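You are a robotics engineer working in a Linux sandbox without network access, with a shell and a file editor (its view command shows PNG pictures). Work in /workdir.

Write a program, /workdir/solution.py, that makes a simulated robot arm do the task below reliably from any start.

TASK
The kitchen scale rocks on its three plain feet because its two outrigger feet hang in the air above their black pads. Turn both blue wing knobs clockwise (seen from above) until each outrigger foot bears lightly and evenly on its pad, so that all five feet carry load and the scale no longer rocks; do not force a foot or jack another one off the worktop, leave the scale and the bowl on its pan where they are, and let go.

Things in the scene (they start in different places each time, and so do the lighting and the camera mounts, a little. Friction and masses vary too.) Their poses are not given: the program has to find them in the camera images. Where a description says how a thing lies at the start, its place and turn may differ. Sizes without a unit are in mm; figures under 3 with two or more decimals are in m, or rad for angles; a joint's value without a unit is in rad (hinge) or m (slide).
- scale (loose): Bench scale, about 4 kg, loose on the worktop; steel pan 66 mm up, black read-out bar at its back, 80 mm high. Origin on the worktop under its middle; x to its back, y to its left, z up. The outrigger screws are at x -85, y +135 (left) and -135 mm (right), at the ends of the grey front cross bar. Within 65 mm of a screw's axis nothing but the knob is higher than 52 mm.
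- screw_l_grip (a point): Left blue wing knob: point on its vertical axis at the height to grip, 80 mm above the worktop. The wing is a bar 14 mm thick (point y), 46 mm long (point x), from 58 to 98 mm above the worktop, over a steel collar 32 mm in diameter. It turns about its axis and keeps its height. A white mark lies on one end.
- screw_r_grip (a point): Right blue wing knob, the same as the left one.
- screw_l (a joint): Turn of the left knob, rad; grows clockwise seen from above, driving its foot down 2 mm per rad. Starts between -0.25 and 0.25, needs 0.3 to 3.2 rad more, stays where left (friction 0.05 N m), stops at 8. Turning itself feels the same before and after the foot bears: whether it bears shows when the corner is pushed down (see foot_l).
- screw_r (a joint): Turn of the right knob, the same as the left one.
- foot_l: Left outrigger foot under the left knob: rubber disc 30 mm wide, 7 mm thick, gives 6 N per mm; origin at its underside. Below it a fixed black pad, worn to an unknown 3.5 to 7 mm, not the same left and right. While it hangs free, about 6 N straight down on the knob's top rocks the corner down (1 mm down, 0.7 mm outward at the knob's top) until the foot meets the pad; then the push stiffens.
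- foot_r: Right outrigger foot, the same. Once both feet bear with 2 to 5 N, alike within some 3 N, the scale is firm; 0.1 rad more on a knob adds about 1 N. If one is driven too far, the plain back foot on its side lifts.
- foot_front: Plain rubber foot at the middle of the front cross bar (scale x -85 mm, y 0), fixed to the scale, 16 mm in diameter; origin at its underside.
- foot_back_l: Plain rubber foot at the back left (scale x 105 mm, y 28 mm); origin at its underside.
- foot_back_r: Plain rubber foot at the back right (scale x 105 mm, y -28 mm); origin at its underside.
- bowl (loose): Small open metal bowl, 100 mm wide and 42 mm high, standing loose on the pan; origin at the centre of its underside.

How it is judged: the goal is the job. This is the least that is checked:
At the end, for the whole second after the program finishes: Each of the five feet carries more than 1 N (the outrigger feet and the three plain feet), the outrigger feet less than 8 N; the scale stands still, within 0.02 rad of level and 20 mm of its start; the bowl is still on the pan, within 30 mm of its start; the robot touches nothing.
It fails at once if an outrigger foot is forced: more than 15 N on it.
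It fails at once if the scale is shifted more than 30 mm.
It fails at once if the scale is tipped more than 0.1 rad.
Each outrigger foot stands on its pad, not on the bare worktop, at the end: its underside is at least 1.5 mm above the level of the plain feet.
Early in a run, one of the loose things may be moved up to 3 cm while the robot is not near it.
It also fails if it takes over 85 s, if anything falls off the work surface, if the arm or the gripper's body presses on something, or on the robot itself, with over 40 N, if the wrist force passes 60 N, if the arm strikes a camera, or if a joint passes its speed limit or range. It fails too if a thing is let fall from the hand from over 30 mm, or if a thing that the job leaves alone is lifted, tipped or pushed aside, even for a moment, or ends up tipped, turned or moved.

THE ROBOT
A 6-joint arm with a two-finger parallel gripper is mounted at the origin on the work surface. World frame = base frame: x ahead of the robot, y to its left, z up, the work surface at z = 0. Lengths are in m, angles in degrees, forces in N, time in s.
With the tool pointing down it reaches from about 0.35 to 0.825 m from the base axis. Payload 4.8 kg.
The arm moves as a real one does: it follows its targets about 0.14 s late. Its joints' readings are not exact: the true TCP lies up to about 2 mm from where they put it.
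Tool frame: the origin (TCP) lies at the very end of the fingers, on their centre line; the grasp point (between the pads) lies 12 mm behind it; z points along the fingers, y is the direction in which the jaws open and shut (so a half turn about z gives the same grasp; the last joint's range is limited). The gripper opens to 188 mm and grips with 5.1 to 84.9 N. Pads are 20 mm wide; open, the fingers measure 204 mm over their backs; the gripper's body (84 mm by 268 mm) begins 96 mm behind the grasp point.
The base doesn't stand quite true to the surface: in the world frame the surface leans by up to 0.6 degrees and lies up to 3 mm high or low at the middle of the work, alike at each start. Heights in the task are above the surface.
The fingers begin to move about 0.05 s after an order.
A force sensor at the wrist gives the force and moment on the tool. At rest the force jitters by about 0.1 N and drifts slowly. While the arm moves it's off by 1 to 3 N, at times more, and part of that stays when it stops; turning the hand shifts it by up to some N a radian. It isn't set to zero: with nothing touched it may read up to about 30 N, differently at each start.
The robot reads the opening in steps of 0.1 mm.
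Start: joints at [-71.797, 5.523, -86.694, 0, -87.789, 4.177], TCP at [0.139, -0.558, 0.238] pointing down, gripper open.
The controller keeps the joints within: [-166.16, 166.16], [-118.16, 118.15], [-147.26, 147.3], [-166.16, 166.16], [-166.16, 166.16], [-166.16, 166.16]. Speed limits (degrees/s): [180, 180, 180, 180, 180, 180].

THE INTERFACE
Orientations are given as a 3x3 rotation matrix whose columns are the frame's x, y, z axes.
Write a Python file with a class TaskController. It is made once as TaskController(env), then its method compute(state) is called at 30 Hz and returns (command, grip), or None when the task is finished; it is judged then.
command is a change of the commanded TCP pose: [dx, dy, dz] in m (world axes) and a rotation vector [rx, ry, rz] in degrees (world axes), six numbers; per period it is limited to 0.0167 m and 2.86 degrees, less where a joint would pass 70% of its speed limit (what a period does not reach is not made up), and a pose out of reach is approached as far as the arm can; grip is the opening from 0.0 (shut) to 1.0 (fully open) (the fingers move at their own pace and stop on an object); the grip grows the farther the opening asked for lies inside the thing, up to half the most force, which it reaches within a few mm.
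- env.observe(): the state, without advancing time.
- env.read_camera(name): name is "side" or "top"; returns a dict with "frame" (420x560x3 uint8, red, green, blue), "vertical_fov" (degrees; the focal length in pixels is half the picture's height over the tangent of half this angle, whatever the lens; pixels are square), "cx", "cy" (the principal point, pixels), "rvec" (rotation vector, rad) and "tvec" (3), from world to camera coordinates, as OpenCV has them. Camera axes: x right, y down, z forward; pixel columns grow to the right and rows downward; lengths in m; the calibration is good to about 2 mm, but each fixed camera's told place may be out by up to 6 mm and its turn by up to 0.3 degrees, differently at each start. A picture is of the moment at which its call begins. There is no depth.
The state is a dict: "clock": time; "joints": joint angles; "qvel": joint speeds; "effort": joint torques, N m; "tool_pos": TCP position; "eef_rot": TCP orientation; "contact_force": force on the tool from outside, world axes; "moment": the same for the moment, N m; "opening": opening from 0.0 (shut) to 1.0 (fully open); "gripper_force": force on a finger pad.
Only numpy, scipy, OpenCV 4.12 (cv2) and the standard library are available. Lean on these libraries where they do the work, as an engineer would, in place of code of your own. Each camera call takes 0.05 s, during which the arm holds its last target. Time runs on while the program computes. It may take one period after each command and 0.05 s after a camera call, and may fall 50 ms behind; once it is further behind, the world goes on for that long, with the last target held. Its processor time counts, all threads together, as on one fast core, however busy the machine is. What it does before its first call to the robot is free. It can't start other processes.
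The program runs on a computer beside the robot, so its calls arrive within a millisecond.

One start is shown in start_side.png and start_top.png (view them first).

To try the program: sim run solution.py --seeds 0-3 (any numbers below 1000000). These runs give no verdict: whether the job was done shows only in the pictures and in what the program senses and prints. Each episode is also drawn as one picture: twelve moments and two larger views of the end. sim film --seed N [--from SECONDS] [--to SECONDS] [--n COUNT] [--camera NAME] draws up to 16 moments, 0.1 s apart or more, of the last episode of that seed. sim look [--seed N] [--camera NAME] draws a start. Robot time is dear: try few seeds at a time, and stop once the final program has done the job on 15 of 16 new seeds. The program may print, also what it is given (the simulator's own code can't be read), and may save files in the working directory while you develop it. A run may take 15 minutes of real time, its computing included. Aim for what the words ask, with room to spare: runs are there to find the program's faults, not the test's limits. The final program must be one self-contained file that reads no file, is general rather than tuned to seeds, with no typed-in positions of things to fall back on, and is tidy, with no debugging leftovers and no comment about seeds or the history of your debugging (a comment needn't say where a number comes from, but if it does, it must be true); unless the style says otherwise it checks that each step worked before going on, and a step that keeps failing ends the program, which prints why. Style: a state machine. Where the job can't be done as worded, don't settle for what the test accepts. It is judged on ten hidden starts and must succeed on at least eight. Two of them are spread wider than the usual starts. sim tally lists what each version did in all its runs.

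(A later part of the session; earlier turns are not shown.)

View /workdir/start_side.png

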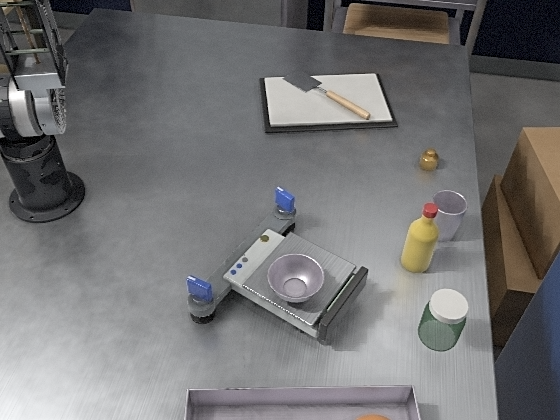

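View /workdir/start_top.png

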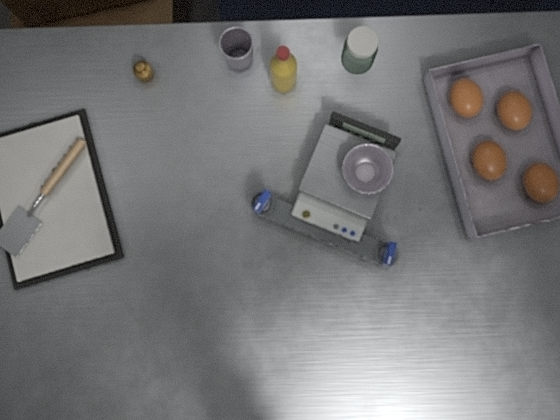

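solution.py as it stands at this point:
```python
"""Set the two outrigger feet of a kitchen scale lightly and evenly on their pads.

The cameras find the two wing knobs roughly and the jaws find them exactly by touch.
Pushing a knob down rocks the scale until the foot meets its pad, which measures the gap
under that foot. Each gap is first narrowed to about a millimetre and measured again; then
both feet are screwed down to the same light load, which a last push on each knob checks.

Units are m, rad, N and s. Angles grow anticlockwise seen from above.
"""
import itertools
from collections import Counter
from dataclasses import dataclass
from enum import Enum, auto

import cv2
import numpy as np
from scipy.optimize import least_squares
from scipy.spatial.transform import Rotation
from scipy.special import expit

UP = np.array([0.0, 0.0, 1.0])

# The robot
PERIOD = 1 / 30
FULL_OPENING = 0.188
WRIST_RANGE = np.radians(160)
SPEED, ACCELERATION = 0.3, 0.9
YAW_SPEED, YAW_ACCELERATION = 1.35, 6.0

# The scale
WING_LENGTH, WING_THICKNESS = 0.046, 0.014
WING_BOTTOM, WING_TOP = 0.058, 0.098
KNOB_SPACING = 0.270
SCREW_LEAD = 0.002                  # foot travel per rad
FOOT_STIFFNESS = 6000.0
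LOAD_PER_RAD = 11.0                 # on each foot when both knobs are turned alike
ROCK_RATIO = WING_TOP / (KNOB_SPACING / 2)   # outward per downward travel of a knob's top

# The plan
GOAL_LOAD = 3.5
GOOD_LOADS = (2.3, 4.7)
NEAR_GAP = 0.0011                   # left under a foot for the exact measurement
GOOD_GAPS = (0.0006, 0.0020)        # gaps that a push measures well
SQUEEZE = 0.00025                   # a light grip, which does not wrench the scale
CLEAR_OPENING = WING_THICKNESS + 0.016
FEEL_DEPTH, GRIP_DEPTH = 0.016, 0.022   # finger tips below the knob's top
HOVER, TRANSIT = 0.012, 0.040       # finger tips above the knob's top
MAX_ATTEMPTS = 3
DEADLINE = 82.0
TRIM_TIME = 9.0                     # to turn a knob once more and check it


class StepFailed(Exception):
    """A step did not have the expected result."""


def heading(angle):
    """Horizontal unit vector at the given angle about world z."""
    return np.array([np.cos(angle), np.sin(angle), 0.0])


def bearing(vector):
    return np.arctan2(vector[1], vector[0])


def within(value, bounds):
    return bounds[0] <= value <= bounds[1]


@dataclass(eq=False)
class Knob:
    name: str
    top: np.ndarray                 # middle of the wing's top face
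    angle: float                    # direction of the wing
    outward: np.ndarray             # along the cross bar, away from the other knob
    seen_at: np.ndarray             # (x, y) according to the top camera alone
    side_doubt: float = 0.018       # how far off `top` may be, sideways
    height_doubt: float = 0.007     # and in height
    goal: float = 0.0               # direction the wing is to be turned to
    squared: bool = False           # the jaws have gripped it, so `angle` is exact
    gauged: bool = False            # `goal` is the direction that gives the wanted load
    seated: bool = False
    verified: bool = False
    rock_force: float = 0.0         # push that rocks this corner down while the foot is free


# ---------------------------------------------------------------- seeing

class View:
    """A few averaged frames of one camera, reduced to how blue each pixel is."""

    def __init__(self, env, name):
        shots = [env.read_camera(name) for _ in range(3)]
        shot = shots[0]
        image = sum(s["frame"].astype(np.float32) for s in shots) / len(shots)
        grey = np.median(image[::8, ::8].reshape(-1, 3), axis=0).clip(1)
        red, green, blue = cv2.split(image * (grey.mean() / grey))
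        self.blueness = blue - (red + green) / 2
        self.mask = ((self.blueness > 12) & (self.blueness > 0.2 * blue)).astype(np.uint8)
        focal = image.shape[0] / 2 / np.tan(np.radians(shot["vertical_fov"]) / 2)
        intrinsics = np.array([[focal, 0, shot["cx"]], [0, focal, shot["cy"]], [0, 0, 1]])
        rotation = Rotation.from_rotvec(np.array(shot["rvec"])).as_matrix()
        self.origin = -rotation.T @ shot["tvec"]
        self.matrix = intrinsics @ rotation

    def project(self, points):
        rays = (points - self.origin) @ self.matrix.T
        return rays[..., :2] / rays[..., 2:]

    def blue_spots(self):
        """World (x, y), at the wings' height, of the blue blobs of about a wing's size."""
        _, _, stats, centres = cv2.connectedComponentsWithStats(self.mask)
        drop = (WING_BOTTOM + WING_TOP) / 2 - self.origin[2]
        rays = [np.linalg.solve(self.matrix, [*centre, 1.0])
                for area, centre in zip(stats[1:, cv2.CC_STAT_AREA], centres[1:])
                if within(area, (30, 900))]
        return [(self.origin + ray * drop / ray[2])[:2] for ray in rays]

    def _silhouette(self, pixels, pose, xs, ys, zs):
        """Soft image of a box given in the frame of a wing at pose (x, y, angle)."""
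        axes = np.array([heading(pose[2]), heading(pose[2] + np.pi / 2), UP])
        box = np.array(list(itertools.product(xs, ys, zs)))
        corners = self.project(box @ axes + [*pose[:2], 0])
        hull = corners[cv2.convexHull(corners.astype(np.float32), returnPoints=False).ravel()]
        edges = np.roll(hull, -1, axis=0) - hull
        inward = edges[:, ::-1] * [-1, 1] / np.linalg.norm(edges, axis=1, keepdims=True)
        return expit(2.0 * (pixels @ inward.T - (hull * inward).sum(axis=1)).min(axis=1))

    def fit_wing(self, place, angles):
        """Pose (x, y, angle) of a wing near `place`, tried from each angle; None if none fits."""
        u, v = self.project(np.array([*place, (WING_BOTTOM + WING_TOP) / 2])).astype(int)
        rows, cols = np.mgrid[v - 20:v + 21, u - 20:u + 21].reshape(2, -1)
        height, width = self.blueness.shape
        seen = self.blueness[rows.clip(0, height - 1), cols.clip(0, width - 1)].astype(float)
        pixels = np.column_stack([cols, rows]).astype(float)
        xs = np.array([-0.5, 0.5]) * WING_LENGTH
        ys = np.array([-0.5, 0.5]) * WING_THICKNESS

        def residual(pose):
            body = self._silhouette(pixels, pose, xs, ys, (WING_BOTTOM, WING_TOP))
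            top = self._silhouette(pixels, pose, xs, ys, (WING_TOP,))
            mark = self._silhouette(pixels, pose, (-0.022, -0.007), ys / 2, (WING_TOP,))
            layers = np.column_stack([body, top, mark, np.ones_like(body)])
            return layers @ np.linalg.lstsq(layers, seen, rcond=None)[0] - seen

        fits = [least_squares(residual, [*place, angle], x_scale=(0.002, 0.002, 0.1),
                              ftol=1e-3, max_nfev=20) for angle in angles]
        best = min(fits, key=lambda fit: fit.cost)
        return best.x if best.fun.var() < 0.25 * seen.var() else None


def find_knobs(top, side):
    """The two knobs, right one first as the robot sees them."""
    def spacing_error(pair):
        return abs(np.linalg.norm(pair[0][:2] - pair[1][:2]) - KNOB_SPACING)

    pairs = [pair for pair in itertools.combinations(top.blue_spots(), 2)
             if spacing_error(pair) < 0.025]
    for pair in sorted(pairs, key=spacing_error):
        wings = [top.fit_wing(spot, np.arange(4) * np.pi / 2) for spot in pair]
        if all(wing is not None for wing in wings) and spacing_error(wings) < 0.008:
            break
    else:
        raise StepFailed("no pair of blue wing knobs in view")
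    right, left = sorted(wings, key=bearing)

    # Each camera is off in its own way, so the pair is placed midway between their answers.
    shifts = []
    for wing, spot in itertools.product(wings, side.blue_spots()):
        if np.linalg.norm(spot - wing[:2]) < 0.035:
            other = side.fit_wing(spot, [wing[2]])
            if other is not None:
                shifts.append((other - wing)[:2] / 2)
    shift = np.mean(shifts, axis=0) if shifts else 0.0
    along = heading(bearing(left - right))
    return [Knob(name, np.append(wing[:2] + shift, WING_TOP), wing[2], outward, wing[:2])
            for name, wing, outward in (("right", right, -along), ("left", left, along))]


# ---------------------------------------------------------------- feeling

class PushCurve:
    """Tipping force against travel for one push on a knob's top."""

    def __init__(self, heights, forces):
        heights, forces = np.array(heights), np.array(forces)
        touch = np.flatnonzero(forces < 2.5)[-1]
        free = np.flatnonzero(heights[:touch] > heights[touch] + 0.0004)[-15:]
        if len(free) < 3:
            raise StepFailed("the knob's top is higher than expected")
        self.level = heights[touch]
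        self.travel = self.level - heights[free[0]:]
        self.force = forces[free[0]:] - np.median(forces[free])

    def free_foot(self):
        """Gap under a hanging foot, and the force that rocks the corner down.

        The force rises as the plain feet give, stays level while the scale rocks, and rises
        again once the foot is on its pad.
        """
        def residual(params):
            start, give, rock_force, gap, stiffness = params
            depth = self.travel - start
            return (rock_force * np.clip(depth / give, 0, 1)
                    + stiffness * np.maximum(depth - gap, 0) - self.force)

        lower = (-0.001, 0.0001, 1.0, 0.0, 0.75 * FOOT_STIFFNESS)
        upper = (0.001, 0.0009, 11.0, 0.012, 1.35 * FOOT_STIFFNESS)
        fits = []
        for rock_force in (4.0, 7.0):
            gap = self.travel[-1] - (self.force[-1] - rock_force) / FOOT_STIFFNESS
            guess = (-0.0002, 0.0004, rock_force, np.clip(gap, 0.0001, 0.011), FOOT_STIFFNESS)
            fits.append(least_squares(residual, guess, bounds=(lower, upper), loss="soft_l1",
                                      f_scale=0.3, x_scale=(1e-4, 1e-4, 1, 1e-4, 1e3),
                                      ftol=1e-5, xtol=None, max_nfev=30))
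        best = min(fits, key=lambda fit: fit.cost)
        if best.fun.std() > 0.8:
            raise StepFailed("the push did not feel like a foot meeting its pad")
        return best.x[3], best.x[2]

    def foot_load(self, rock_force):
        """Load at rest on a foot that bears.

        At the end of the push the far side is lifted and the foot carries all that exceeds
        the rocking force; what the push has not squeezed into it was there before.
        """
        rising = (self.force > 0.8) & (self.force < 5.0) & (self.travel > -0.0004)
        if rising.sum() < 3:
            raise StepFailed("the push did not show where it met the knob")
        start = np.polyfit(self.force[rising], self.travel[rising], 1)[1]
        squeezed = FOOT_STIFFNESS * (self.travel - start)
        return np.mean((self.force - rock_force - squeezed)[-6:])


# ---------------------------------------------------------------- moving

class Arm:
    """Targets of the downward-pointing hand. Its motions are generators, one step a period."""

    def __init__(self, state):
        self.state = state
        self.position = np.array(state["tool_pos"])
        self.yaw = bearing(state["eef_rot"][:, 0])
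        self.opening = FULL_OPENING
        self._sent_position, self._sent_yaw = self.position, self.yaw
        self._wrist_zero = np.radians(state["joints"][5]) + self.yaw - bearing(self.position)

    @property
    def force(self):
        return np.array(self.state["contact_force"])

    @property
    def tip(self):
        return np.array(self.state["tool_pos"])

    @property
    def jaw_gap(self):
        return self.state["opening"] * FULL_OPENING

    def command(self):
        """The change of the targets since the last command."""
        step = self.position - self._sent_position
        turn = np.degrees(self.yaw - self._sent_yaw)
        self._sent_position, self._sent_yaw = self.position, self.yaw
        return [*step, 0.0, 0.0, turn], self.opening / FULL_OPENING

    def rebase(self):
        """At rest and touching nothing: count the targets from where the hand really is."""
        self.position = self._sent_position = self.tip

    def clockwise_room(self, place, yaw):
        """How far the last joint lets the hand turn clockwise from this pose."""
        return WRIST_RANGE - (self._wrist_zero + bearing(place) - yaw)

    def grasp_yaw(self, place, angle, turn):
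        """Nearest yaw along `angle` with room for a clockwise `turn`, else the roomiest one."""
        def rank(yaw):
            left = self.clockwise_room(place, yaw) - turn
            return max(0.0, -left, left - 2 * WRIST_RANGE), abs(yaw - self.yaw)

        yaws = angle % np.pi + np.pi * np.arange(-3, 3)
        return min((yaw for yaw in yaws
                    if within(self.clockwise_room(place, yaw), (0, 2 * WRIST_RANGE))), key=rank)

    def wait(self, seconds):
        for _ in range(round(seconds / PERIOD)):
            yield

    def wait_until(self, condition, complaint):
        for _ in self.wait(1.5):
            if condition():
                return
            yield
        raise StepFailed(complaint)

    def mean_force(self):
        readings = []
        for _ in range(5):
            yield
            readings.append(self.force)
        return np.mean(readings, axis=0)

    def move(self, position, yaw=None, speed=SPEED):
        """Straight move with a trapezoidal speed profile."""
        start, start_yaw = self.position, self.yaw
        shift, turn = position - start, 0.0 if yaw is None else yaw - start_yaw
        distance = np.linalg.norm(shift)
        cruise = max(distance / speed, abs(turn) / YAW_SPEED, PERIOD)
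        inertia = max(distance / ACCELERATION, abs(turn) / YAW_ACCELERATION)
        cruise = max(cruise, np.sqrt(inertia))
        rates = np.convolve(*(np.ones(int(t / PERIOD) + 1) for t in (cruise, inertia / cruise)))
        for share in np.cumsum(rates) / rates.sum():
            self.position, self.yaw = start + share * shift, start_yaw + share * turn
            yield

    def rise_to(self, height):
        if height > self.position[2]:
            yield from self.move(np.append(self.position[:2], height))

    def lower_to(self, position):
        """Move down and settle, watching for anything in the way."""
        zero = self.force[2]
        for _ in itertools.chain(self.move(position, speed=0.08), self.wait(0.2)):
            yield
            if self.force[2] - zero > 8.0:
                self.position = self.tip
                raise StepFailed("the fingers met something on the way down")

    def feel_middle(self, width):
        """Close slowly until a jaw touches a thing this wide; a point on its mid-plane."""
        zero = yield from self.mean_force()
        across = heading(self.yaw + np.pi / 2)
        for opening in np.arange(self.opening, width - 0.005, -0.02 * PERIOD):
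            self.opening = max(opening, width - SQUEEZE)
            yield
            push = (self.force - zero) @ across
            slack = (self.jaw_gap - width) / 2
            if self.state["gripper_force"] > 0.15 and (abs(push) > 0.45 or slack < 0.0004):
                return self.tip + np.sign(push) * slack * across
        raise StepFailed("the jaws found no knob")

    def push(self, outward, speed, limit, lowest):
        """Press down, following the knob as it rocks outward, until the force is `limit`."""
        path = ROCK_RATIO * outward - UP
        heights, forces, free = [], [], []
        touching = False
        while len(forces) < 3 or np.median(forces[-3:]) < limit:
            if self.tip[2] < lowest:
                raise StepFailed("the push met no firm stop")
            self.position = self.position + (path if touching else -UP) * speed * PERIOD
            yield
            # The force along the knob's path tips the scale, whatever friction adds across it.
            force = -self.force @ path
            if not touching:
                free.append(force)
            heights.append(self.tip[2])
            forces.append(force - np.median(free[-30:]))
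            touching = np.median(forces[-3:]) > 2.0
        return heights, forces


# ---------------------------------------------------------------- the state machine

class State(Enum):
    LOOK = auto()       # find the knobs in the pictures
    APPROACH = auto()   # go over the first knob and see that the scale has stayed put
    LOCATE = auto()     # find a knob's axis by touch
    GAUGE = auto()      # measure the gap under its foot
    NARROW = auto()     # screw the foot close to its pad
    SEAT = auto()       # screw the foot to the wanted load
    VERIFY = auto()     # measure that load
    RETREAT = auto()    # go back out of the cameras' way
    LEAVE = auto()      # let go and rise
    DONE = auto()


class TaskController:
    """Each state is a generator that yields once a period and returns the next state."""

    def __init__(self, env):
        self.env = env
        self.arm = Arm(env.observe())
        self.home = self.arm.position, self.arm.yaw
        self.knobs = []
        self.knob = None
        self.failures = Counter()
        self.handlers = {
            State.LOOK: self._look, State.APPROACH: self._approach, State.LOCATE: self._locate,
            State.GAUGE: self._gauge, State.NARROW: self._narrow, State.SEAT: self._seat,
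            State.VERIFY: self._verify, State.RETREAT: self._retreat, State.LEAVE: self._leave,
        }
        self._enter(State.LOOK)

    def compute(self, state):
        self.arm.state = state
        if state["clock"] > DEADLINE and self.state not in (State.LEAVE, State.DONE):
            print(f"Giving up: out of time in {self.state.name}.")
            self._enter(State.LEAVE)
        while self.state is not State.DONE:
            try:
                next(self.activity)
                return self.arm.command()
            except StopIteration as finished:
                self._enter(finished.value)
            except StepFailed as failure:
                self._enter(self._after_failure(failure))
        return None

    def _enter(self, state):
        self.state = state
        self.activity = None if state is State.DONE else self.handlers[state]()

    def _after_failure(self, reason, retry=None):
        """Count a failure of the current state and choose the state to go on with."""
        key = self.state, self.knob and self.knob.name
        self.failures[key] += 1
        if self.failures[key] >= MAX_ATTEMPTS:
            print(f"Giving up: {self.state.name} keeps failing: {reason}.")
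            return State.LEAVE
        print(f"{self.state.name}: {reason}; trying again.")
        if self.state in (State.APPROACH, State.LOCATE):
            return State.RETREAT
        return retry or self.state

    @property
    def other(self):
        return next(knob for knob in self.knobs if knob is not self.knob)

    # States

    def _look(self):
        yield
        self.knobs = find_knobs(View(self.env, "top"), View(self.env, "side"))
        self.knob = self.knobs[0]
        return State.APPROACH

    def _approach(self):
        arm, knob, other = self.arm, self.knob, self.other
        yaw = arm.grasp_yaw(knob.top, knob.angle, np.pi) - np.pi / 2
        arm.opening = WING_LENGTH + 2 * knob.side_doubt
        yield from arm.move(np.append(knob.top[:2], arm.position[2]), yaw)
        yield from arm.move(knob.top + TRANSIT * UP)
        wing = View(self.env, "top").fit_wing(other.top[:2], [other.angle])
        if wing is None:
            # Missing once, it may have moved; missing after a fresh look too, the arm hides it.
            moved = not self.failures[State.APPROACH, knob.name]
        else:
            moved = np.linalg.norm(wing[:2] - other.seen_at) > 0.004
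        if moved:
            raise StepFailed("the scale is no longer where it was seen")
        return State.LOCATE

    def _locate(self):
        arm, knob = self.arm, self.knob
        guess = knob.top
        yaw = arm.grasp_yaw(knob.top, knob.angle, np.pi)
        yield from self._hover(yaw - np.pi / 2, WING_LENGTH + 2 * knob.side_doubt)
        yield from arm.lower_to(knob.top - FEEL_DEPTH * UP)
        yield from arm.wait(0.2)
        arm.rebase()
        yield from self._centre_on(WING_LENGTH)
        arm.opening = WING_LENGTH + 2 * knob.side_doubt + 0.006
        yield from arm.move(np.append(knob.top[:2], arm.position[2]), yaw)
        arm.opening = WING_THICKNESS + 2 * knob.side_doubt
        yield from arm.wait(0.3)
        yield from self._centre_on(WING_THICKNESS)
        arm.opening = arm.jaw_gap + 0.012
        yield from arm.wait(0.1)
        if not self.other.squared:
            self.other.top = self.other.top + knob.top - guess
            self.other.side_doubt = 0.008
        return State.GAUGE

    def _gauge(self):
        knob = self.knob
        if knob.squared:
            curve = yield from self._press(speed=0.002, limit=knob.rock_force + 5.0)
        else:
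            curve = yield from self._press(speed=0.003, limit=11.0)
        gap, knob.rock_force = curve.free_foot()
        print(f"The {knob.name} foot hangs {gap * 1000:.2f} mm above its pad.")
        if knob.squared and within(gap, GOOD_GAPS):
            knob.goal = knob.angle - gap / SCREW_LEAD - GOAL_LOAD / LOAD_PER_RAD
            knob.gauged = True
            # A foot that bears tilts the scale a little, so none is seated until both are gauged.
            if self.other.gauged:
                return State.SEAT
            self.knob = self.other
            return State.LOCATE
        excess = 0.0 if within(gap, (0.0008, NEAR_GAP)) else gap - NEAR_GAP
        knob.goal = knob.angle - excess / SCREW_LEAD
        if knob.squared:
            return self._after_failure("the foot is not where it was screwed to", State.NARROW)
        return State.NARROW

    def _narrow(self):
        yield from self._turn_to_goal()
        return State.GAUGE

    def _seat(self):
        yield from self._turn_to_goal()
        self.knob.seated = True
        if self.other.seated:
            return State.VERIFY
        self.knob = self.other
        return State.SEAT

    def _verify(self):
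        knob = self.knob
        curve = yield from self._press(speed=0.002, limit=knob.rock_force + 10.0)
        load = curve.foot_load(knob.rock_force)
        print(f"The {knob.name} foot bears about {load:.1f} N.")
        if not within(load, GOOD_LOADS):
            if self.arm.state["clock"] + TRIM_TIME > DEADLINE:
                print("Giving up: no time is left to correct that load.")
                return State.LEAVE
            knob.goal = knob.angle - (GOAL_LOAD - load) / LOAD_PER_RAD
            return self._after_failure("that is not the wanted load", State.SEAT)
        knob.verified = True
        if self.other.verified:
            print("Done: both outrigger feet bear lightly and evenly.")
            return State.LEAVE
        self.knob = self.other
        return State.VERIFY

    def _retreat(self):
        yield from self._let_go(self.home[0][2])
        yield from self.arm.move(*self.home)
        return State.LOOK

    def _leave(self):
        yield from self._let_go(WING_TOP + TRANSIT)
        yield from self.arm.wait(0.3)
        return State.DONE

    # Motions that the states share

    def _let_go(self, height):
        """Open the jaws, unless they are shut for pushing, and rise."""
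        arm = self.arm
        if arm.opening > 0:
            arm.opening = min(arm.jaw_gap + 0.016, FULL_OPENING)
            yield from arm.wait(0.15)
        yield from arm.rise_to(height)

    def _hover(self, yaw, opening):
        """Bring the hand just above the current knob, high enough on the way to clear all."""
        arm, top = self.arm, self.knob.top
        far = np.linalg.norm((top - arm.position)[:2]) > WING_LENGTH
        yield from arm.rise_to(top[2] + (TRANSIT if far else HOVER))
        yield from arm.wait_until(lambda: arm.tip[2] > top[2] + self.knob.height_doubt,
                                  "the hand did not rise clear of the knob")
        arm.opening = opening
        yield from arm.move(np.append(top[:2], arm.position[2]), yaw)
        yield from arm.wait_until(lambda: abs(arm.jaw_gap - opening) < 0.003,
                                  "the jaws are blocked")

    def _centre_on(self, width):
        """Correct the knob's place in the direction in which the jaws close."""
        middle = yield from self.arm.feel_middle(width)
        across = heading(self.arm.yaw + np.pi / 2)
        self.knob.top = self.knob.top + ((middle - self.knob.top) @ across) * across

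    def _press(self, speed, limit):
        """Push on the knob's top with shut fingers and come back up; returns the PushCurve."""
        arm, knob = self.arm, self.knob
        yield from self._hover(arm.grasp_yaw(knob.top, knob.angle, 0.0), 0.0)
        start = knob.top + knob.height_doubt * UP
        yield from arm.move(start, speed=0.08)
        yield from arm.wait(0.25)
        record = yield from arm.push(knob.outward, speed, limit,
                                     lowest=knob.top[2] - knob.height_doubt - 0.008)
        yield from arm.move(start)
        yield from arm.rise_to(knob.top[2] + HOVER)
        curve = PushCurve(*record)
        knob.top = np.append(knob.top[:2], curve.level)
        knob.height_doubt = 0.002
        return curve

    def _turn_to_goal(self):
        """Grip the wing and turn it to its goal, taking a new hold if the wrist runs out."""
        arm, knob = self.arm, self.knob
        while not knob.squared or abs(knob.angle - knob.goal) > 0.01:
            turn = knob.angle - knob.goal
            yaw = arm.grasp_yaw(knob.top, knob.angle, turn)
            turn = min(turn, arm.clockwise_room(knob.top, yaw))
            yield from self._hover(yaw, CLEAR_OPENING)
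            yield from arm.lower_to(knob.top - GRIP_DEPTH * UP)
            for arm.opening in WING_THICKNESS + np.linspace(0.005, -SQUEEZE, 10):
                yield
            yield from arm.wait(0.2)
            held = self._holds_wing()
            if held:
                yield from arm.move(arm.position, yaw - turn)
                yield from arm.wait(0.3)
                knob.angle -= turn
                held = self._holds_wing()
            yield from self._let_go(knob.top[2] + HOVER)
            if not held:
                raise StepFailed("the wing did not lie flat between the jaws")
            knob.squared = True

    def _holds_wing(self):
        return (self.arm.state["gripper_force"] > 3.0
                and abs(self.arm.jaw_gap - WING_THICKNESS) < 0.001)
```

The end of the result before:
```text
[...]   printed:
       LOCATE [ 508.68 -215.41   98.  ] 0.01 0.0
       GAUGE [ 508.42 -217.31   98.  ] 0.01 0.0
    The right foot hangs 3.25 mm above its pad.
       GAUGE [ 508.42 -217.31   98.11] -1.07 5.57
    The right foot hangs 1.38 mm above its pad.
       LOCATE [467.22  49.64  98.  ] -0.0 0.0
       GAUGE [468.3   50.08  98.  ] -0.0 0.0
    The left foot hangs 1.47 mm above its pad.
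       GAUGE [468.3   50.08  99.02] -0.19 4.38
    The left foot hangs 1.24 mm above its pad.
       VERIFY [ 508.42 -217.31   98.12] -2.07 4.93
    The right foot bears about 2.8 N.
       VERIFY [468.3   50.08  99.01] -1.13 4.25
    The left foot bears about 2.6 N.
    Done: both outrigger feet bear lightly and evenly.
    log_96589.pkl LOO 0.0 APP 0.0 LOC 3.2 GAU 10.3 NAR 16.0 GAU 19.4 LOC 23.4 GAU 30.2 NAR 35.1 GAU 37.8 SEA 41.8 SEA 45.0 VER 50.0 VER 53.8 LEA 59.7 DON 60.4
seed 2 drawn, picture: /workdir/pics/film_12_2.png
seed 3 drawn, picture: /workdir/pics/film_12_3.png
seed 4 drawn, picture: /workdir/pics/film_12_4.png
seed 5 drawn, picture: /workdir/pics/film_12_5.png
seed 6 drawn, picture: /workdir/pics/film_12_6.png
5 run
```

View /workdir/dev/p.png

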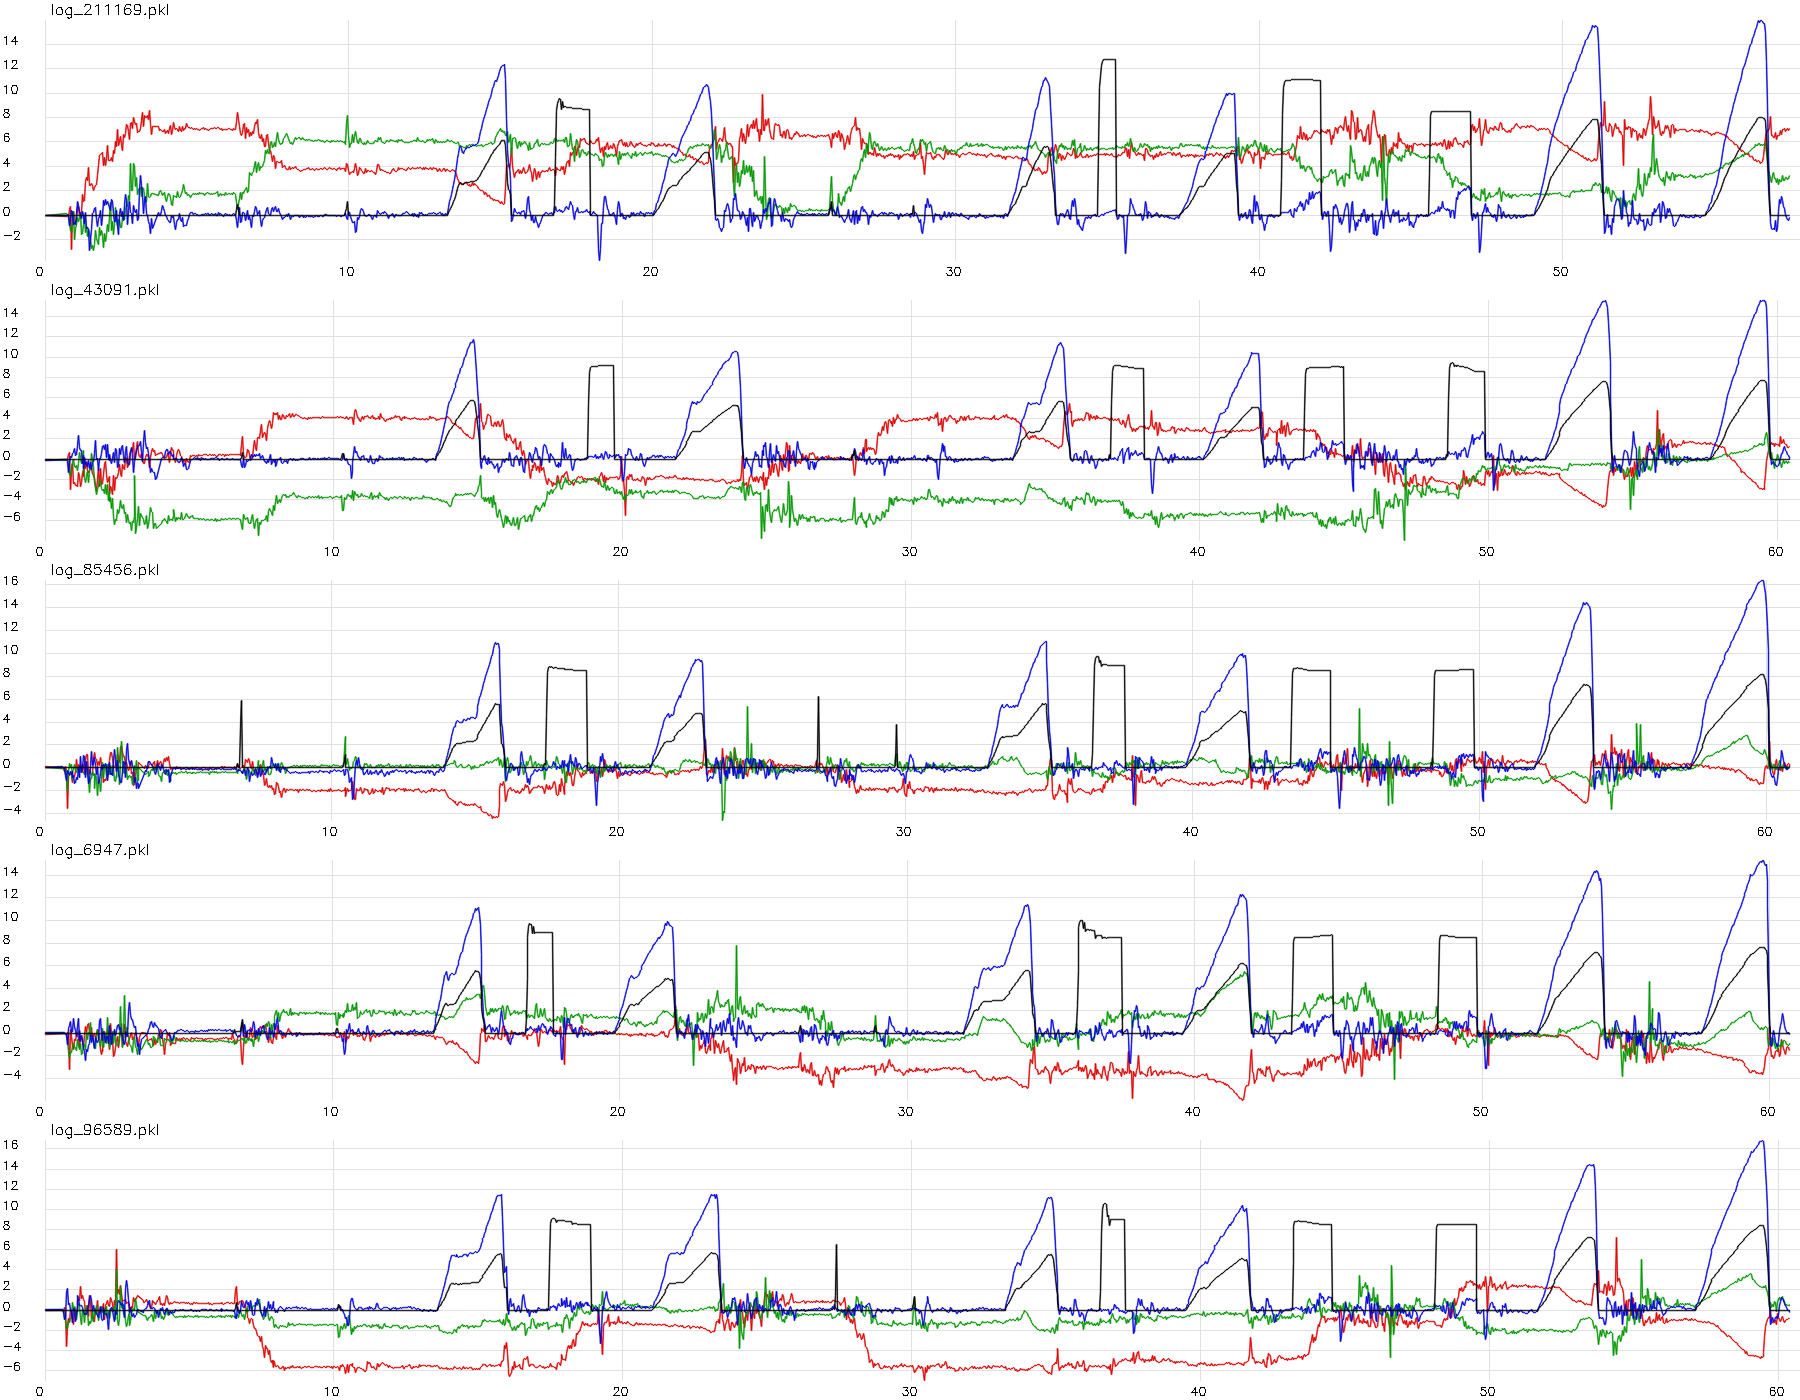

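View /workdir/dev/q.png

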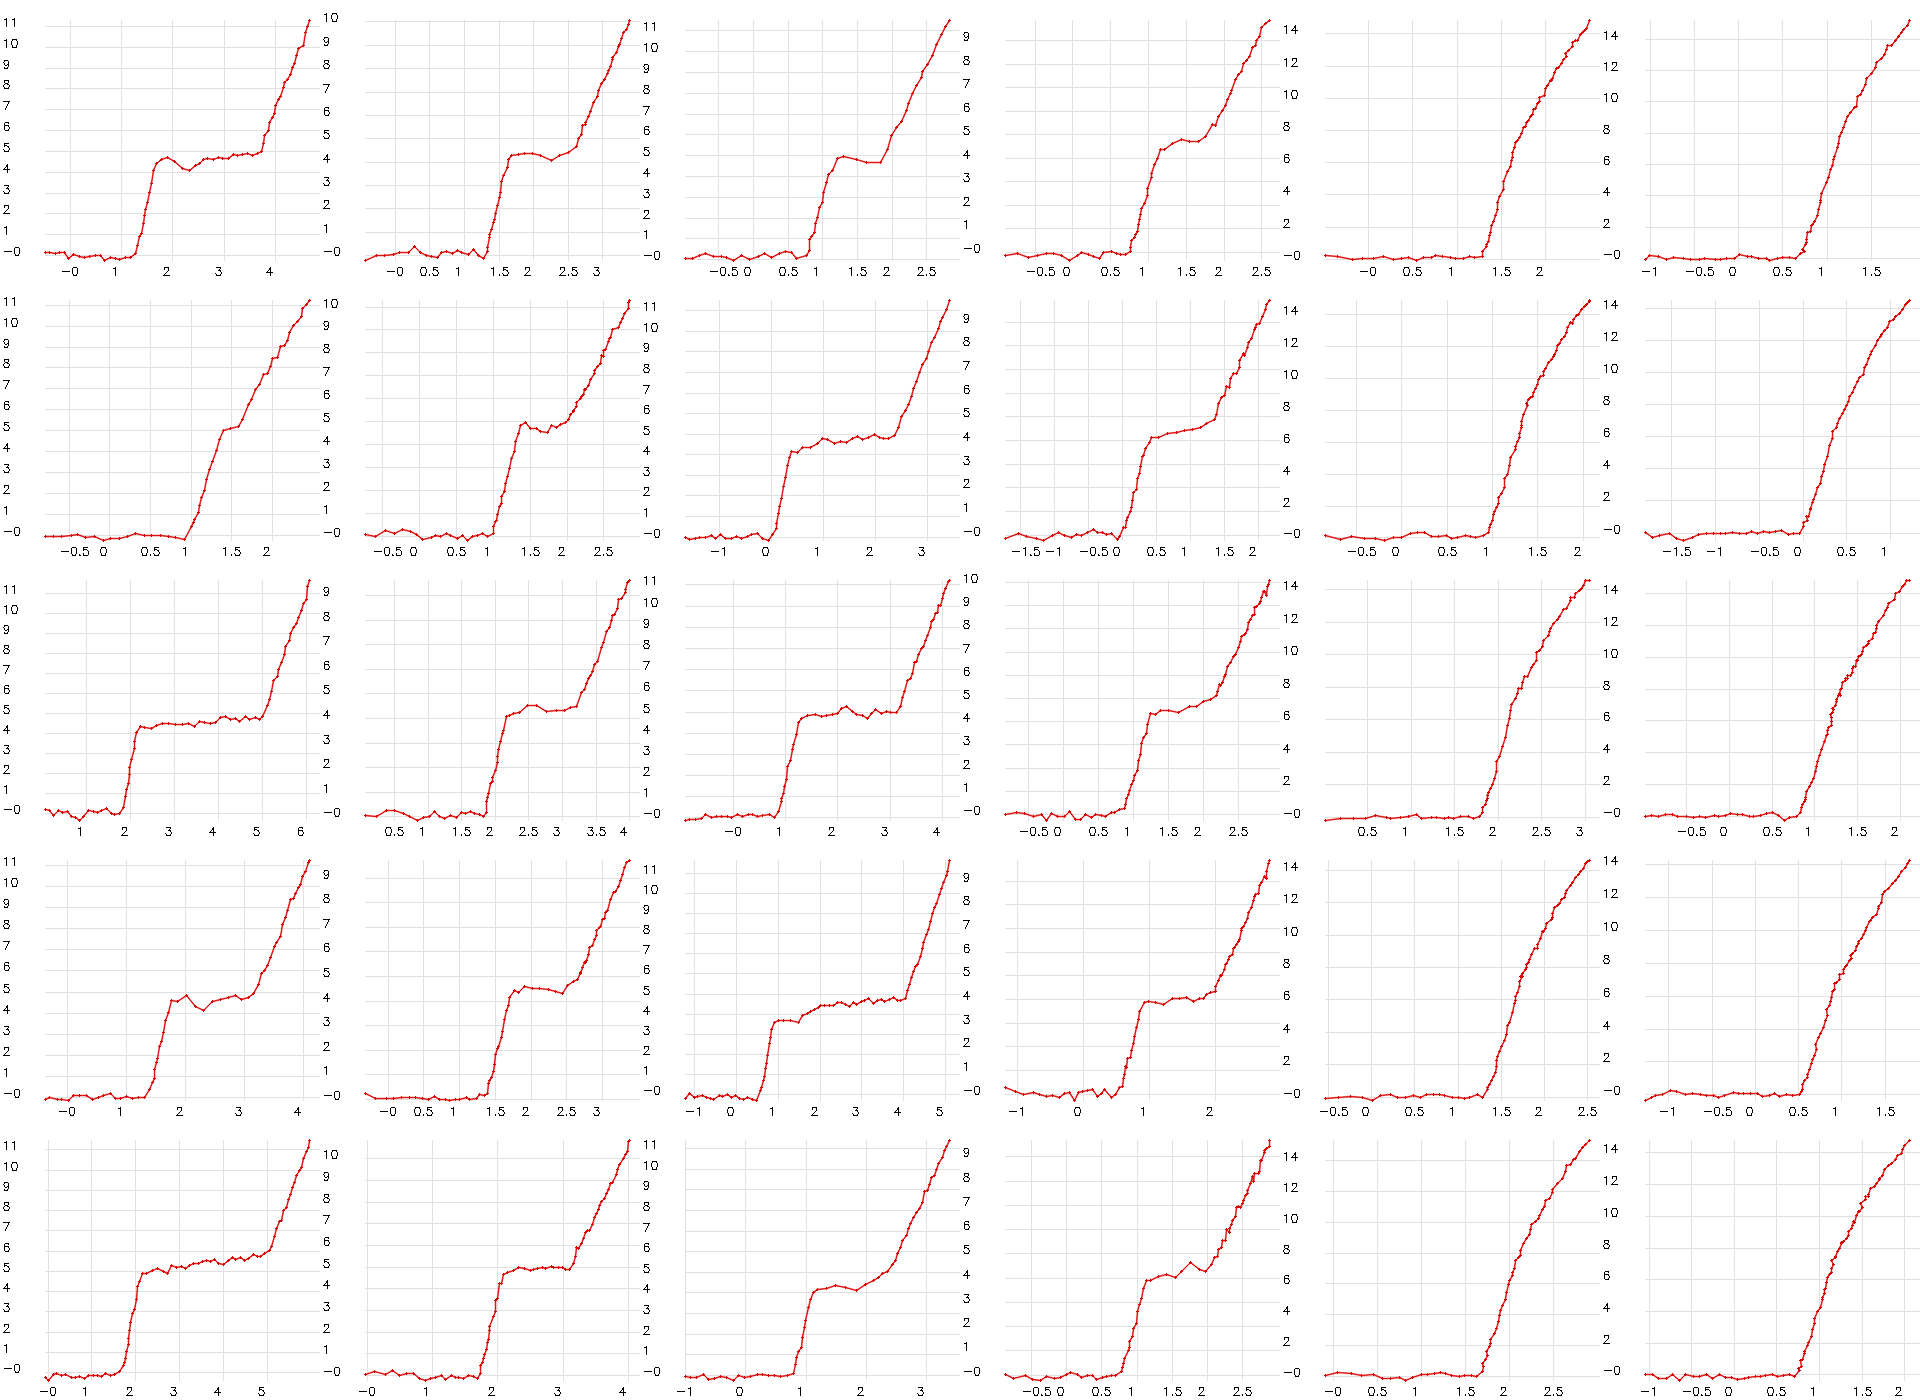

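```bash
cd /workdir; python3 - <<'E'
s=open('solution.py').read()
def r(a,b):
    global s
    assert s.count(a)==1,a
    s=s.replace(a,b)
r("LOAD_PER_RAD = 11.0                 # on each foot when both knobs are turned alike","LOAD_PER_RAD = 10.0                 # on a foot that bears")
r("NEAR_GAP = 0.0011                   # left","NEAR_GAPS = (0.0008, 0.0011)        # left")
r("GOOD_GAPS = (0.0006,","GOOD_GAPS = (0.0005,")
r("""        excess = 0.0 if within(gap, (0.0008, NEAR_GAP)) else gap - NEAR_GAP
        knob.goal = knob.angle - excess / SCREW_LEAD
""","""        knob.goal = knob.angle - (gap - np.clip(gap, *NEAR_GAPS)) / SCREW_LEAD
""")
r("""            for arm.opening in WING_THICKNESS + np.linspace(0.005, -SQUEEZE, 10):
""","""            for slack in np.linspace(0.005, -SQUEEZE, 10):
                arm.opening = WING_THICKNESS + slack
""")
open('solution.py','w').write(s)
E
sim run solution.py --seeds 100-105
```

```text
seed 100: ran (62.09 s, 0.24 s of it while the program computed)
  peaks (forces smoothed over 0.04 s; joint_speed as a share of its limit): {'wrist_N': 17.46, 'joint_speed': 0.44}
  printed:
    The right foot hangs 3.28 mm above its pad.
    The right foot hangs 1.41 mm above its pad.
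    The left foot hangs 1.38 mm above its pad.
    The left foot hangs 1.12 mm above its pad.
    The right foot bears about 3.1 N.
    The left foot bears about 3.3 N.
    Done: both outrigger feet bear lightly and evenly.
seed 101: ran (60.83 s, 0.28 s of it while the program computed)
  peaks (forces smoothed over 0.04 s; joint_speed as a share of its limit): {'wrist_N': 16.41, 'joint_speed': 0.44}
  printed:
    The right foot hangs 3.09 mm above its pad.
    The right foot hangs 1.40 mm above its pad.
    The left foot hangs 0.88 mm above its pad.
    The left foot hangs 0.92 mm above its pad.
    The right foot bears about 3.4 N.
    The left foot bears about 3.3 N.
    Done: both outrigger feet bear lightly and evenly.
seed 102: ran (60.82 s, 0.33 s of it while the program computed)
  peaks (forces smoothed over 0.04 s; joint_speed as a share of its limit): {'wrist_N': 16.19, 'joint_speed': 0.44}
  printed:
    The right foot hangs 2.73 mm above its pad.
    The right foot hangs 1.32 mm above its pad.
    The left foot hangs 0.80 mm above its pad.
    The left foot hangs 0.82 mm above its pad.
    The right foot bears about 3.1 N.
    The left foot bears about 3.3 N.
    Done: both outrigger feet bear lightly and evenly.
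seed 103: ran (71.04 s, 0.51 s of it while the program computed)
  peaks (forces smoothed over 0.04 s; joint_speed as a share of its limit): {'wrist_N': 17.87, 'joint_speed': 0.62}
  printed:
    LOCATE: the jaws found no knob; trying again.
    The right foot hangs 2.84 mm above its pad.
    The right foot hangs 1.30 mm above its pad.
    The left foot hangs 3.20 mm above its pad.
    The left foot hangs 1.36 mm above its pad.
    The right foot bears about 3.6 N.
    The left foot bears about 3.2 N.
    Done: both outrigger feet bear lightly and evenly.
seed 104: ran (59.74 s, 0.23 s of it while the program computed)
  peaks (forces smoothed over 0.04 s; joint_speed as a share of its limit): {'wrist_N': 18.63, 'joint_speed': 0.6}
  printed:
    The right foot hangs 1.38 mm above its pad.
    The right foot hangs 1.12 mm above its pad.
    The left foot hangs 1.91 mm above its pad.
    The left foot hangs 1.16 mm above its pad.
    The right foot bears about 3.6 N.
    The left foot bears about 3.3 N.
    Done: both outrigger feet bear lightly and evenly.
seed 105: ran (61.27 s, 0.18 s of it while the program computed)
  peaks (forces smoothed over 0.04 s; joint_speed as a share of its limit): {'wrist_N': 16.85, 'joint_speed': 0.44}
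  printed:
    The right foot hangs 3.00 mm above its pad.
    The right foot hangs 1.39 mm above its pad.
    The left foot hangs 1.30 mm above its pad.
    The left foot hangs 1.15 mm above its pad.
    The right foot bears about 3.5 N.
    The left foot bears about 3.1 N.
    Done: both outrigger feet bear lightly and evenly.
seed 100 drawn, picture: /workdir/pics/film_18_100.png
seed 101 drawn, picture: /workdir/pics/film_18_101.png
seed 102 drawn, picture: /workdir/pics/film_18_102.png
seed 103 drawn, picture: /workdir/pics/film_18_103.png
seed 104 drawn, picture: /workdir/pics/film_18_104.png
seed 105 drawn, picture: /workdir/pics/film_18_105.png
6 run
```

```bash
cd /workdir; cat solution.py dev/wrap.py | sed 's/^DEADLINE = 82.0/DEADLINE = 11.5/' > dev/logged.py; sim film --seed 103 --from 0 --to 13 --n 12; sim run dev/logged.py --seeds 103; python3 - <<'E'
import pickle,glob,numpy as np
L,_=pickle.load(open(glob.glob('log_*.pkl')[0],'rb'))
for r in L:
    if r['tag']=='LOCATE' and (r['gripper_force']>0 or abs(r['gap']-.046)<.001 or r['gap']<.016): print(round(r['clock'],2),round(r['gap']*1e3,2),round(r['opening']*188,2),round(r['gripper_force'],2),r['contact_force'].round(2),(r['tool_pos']*1e3).round(2))
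E
mv log_*.pkl dev
```

```text
picture: /workdir/pics/part_0_103.png
seed 103: ran (13.26 s, 0.51 s of it while the program computed)
  peaks (forces smoothed over 0.04 s; joint_speed as a share of its limit): {'wrist_N': 6.23, 'joint_speed': 0.21}
  printed:
       LOCATE [ 493.71 -101.2    98.  ] 0.53 0.0
    LOCATE: the jaws found no knob; trying again.
    Giving up: out of time in APPROACH.
    log_43533.pkl LOO 0.0 APP 0.0 LOC 3.5 RET 7.1 LOO 10.4 APP 10.4 LEA 11.5 DON 12.0
seed 103 drawn, picture: /workdir/pics/film_19_103.png
1 run
6.87 46.67 48.28 0.0 [ 4.46  0.45 22.58] [ 492.07 -100.52   85.12]
6.9 46.0 47.58 0.0 [ 4.51  0.37 22.53] [ 492.07 -100.51   85.12]
6.93 45.75 46.88 0.0 [ 4.48  0.51 22.51] [ 492.09 -100.52   85.14]
6.97 45.75 46.41 0.0 [ 4.54  0.41 22.55] [ 492.08 -100.52   85.15]
7.0 45.75 46.06 0.0 [ 4.52  0.37 22.49] [ 492.08 -100.52   85.13]
7.03 45.75 45.94 0.0 [ 4.42  0.35 22.5 ] [ 492.08 -100.51   85.13]
7.07 45.75 45.83 0.0 [ 4.46  0.39 22.56] [ 492.08 -100.51   85.14]
7.1 45.75 45.83 0.0 [ 4.45  0.47 22.46] [ 492.07 -100.51   85.12]
7.13 45.75 45.83 0.0 [ 4.48  0.47 22.54] [ 492.06 -100.5    85.12]
```

View /workdir/pics/part_0_103.png

```bash
cd /workdir; python3 - <<'E'
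import pickle,glob,numpy as np
for f in glob.glob('dev/log_*.pkl'):
  L,_=pickle.load(open(f,'rb')); print(f)
  print([(round(r['clock'],2),round(r['opening']*188,2),round(r['gripper_force'],1)) for r in L if r['tag']=='LOCATE' and r['gripper_force']>0 and r['opening']>.23])
E
```

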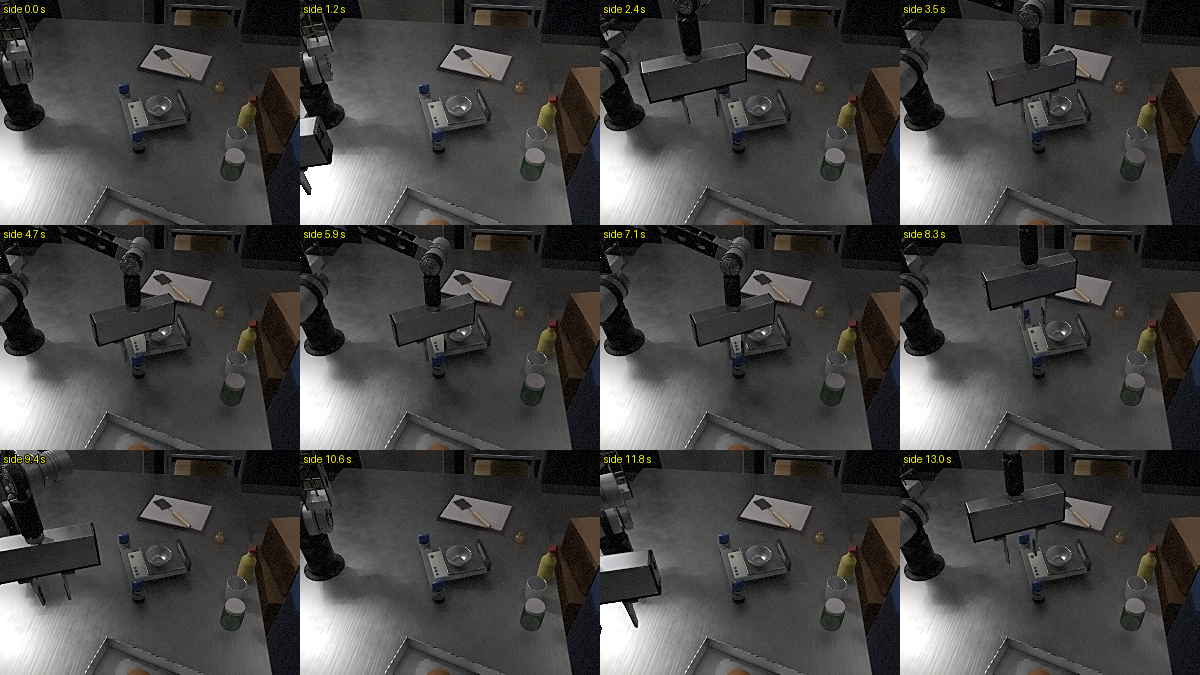

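```text
dev/log_93301.pkl
[(6.38, 49.8, 0.2), (6.41, 48.98, 0.7), (6.44, 48.16, 1.1), (24.54, 45.83, 22.7), (24.57, 45.59, 42.5)]
dev/log_43533.pkl
[]
dev/log_6947.pkl
[(6.53, 52.25, 0.0), (6.6, 50.97, 0.3), (6.63, 50.27, 0.1), (6.67, 49.57, 0.1), (6.7, 48.98, 0.1), (6.73, 48.28, 0.1), (6.77, 47.58, 0.2), (6.8, 46.88, 0.2), (6.83, 46.41, 0.8), (6.87, 46.06, 1.3), (6.9, 46.88, 0.0), (26.23, 47.58, 0.3), (26.27, 46.99, 0.7)]
dev/log_43091.pkl
[(6.8, 56.93, 0.2), (6.83, 56.23, 0.7), (27.97, 48.28, 0.5), (28.0, 47.58, 0.4), (28.03, 46.99, 0.9)]
dev/log_85456.pkl
[(6.72, 46.88, 0.3), (6.83, 45.94, 3.5), (6.86, 45.94, 5.9), (26.86, 46.88, 0.0), (26.93, 46.06, 1.0), (26.96, 45.94, 6.2)]
dev/log_96589.pkl
[(6.59, 48.28, 0.2), (6.62, 47.58, 0.8), (27.23, 48.28, 0.0), (27.26, 47.58, 0.1), (27.29, 46.88, 0.2), (27.32, 46.41, 0.0), (27.36, 46.06, 1.4), (27.39, 45.94, 6.5)]
dev/log_211169.pkl
[(6.29, 60.91, 0.0), (6.33, 60.32, 0.5), (6.36, 59.62, 0.9), (25.86, 48.98, 0.5), (25.89, 48.28, 0.6), (25.93, 47.58, 1.2), (25.96, 48.28, 0.0)]
dev/log_28060.pkl
[(6.3, 50.62, 0.4), (6.33, 49.8, 0.7), (6.37, 48.98, 1.3), (6.4, 49.57, 0.0), (25.47, 48.98, 0.0), (25.5, 48.16, 0.0), (25.53, 47.34, 0.2), (25.57, 46.53, 0.1), (25.6, 45.83, 22.0), (25.63, 45.59, 42.5), (25.67, 46.53, 0.0)]
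```

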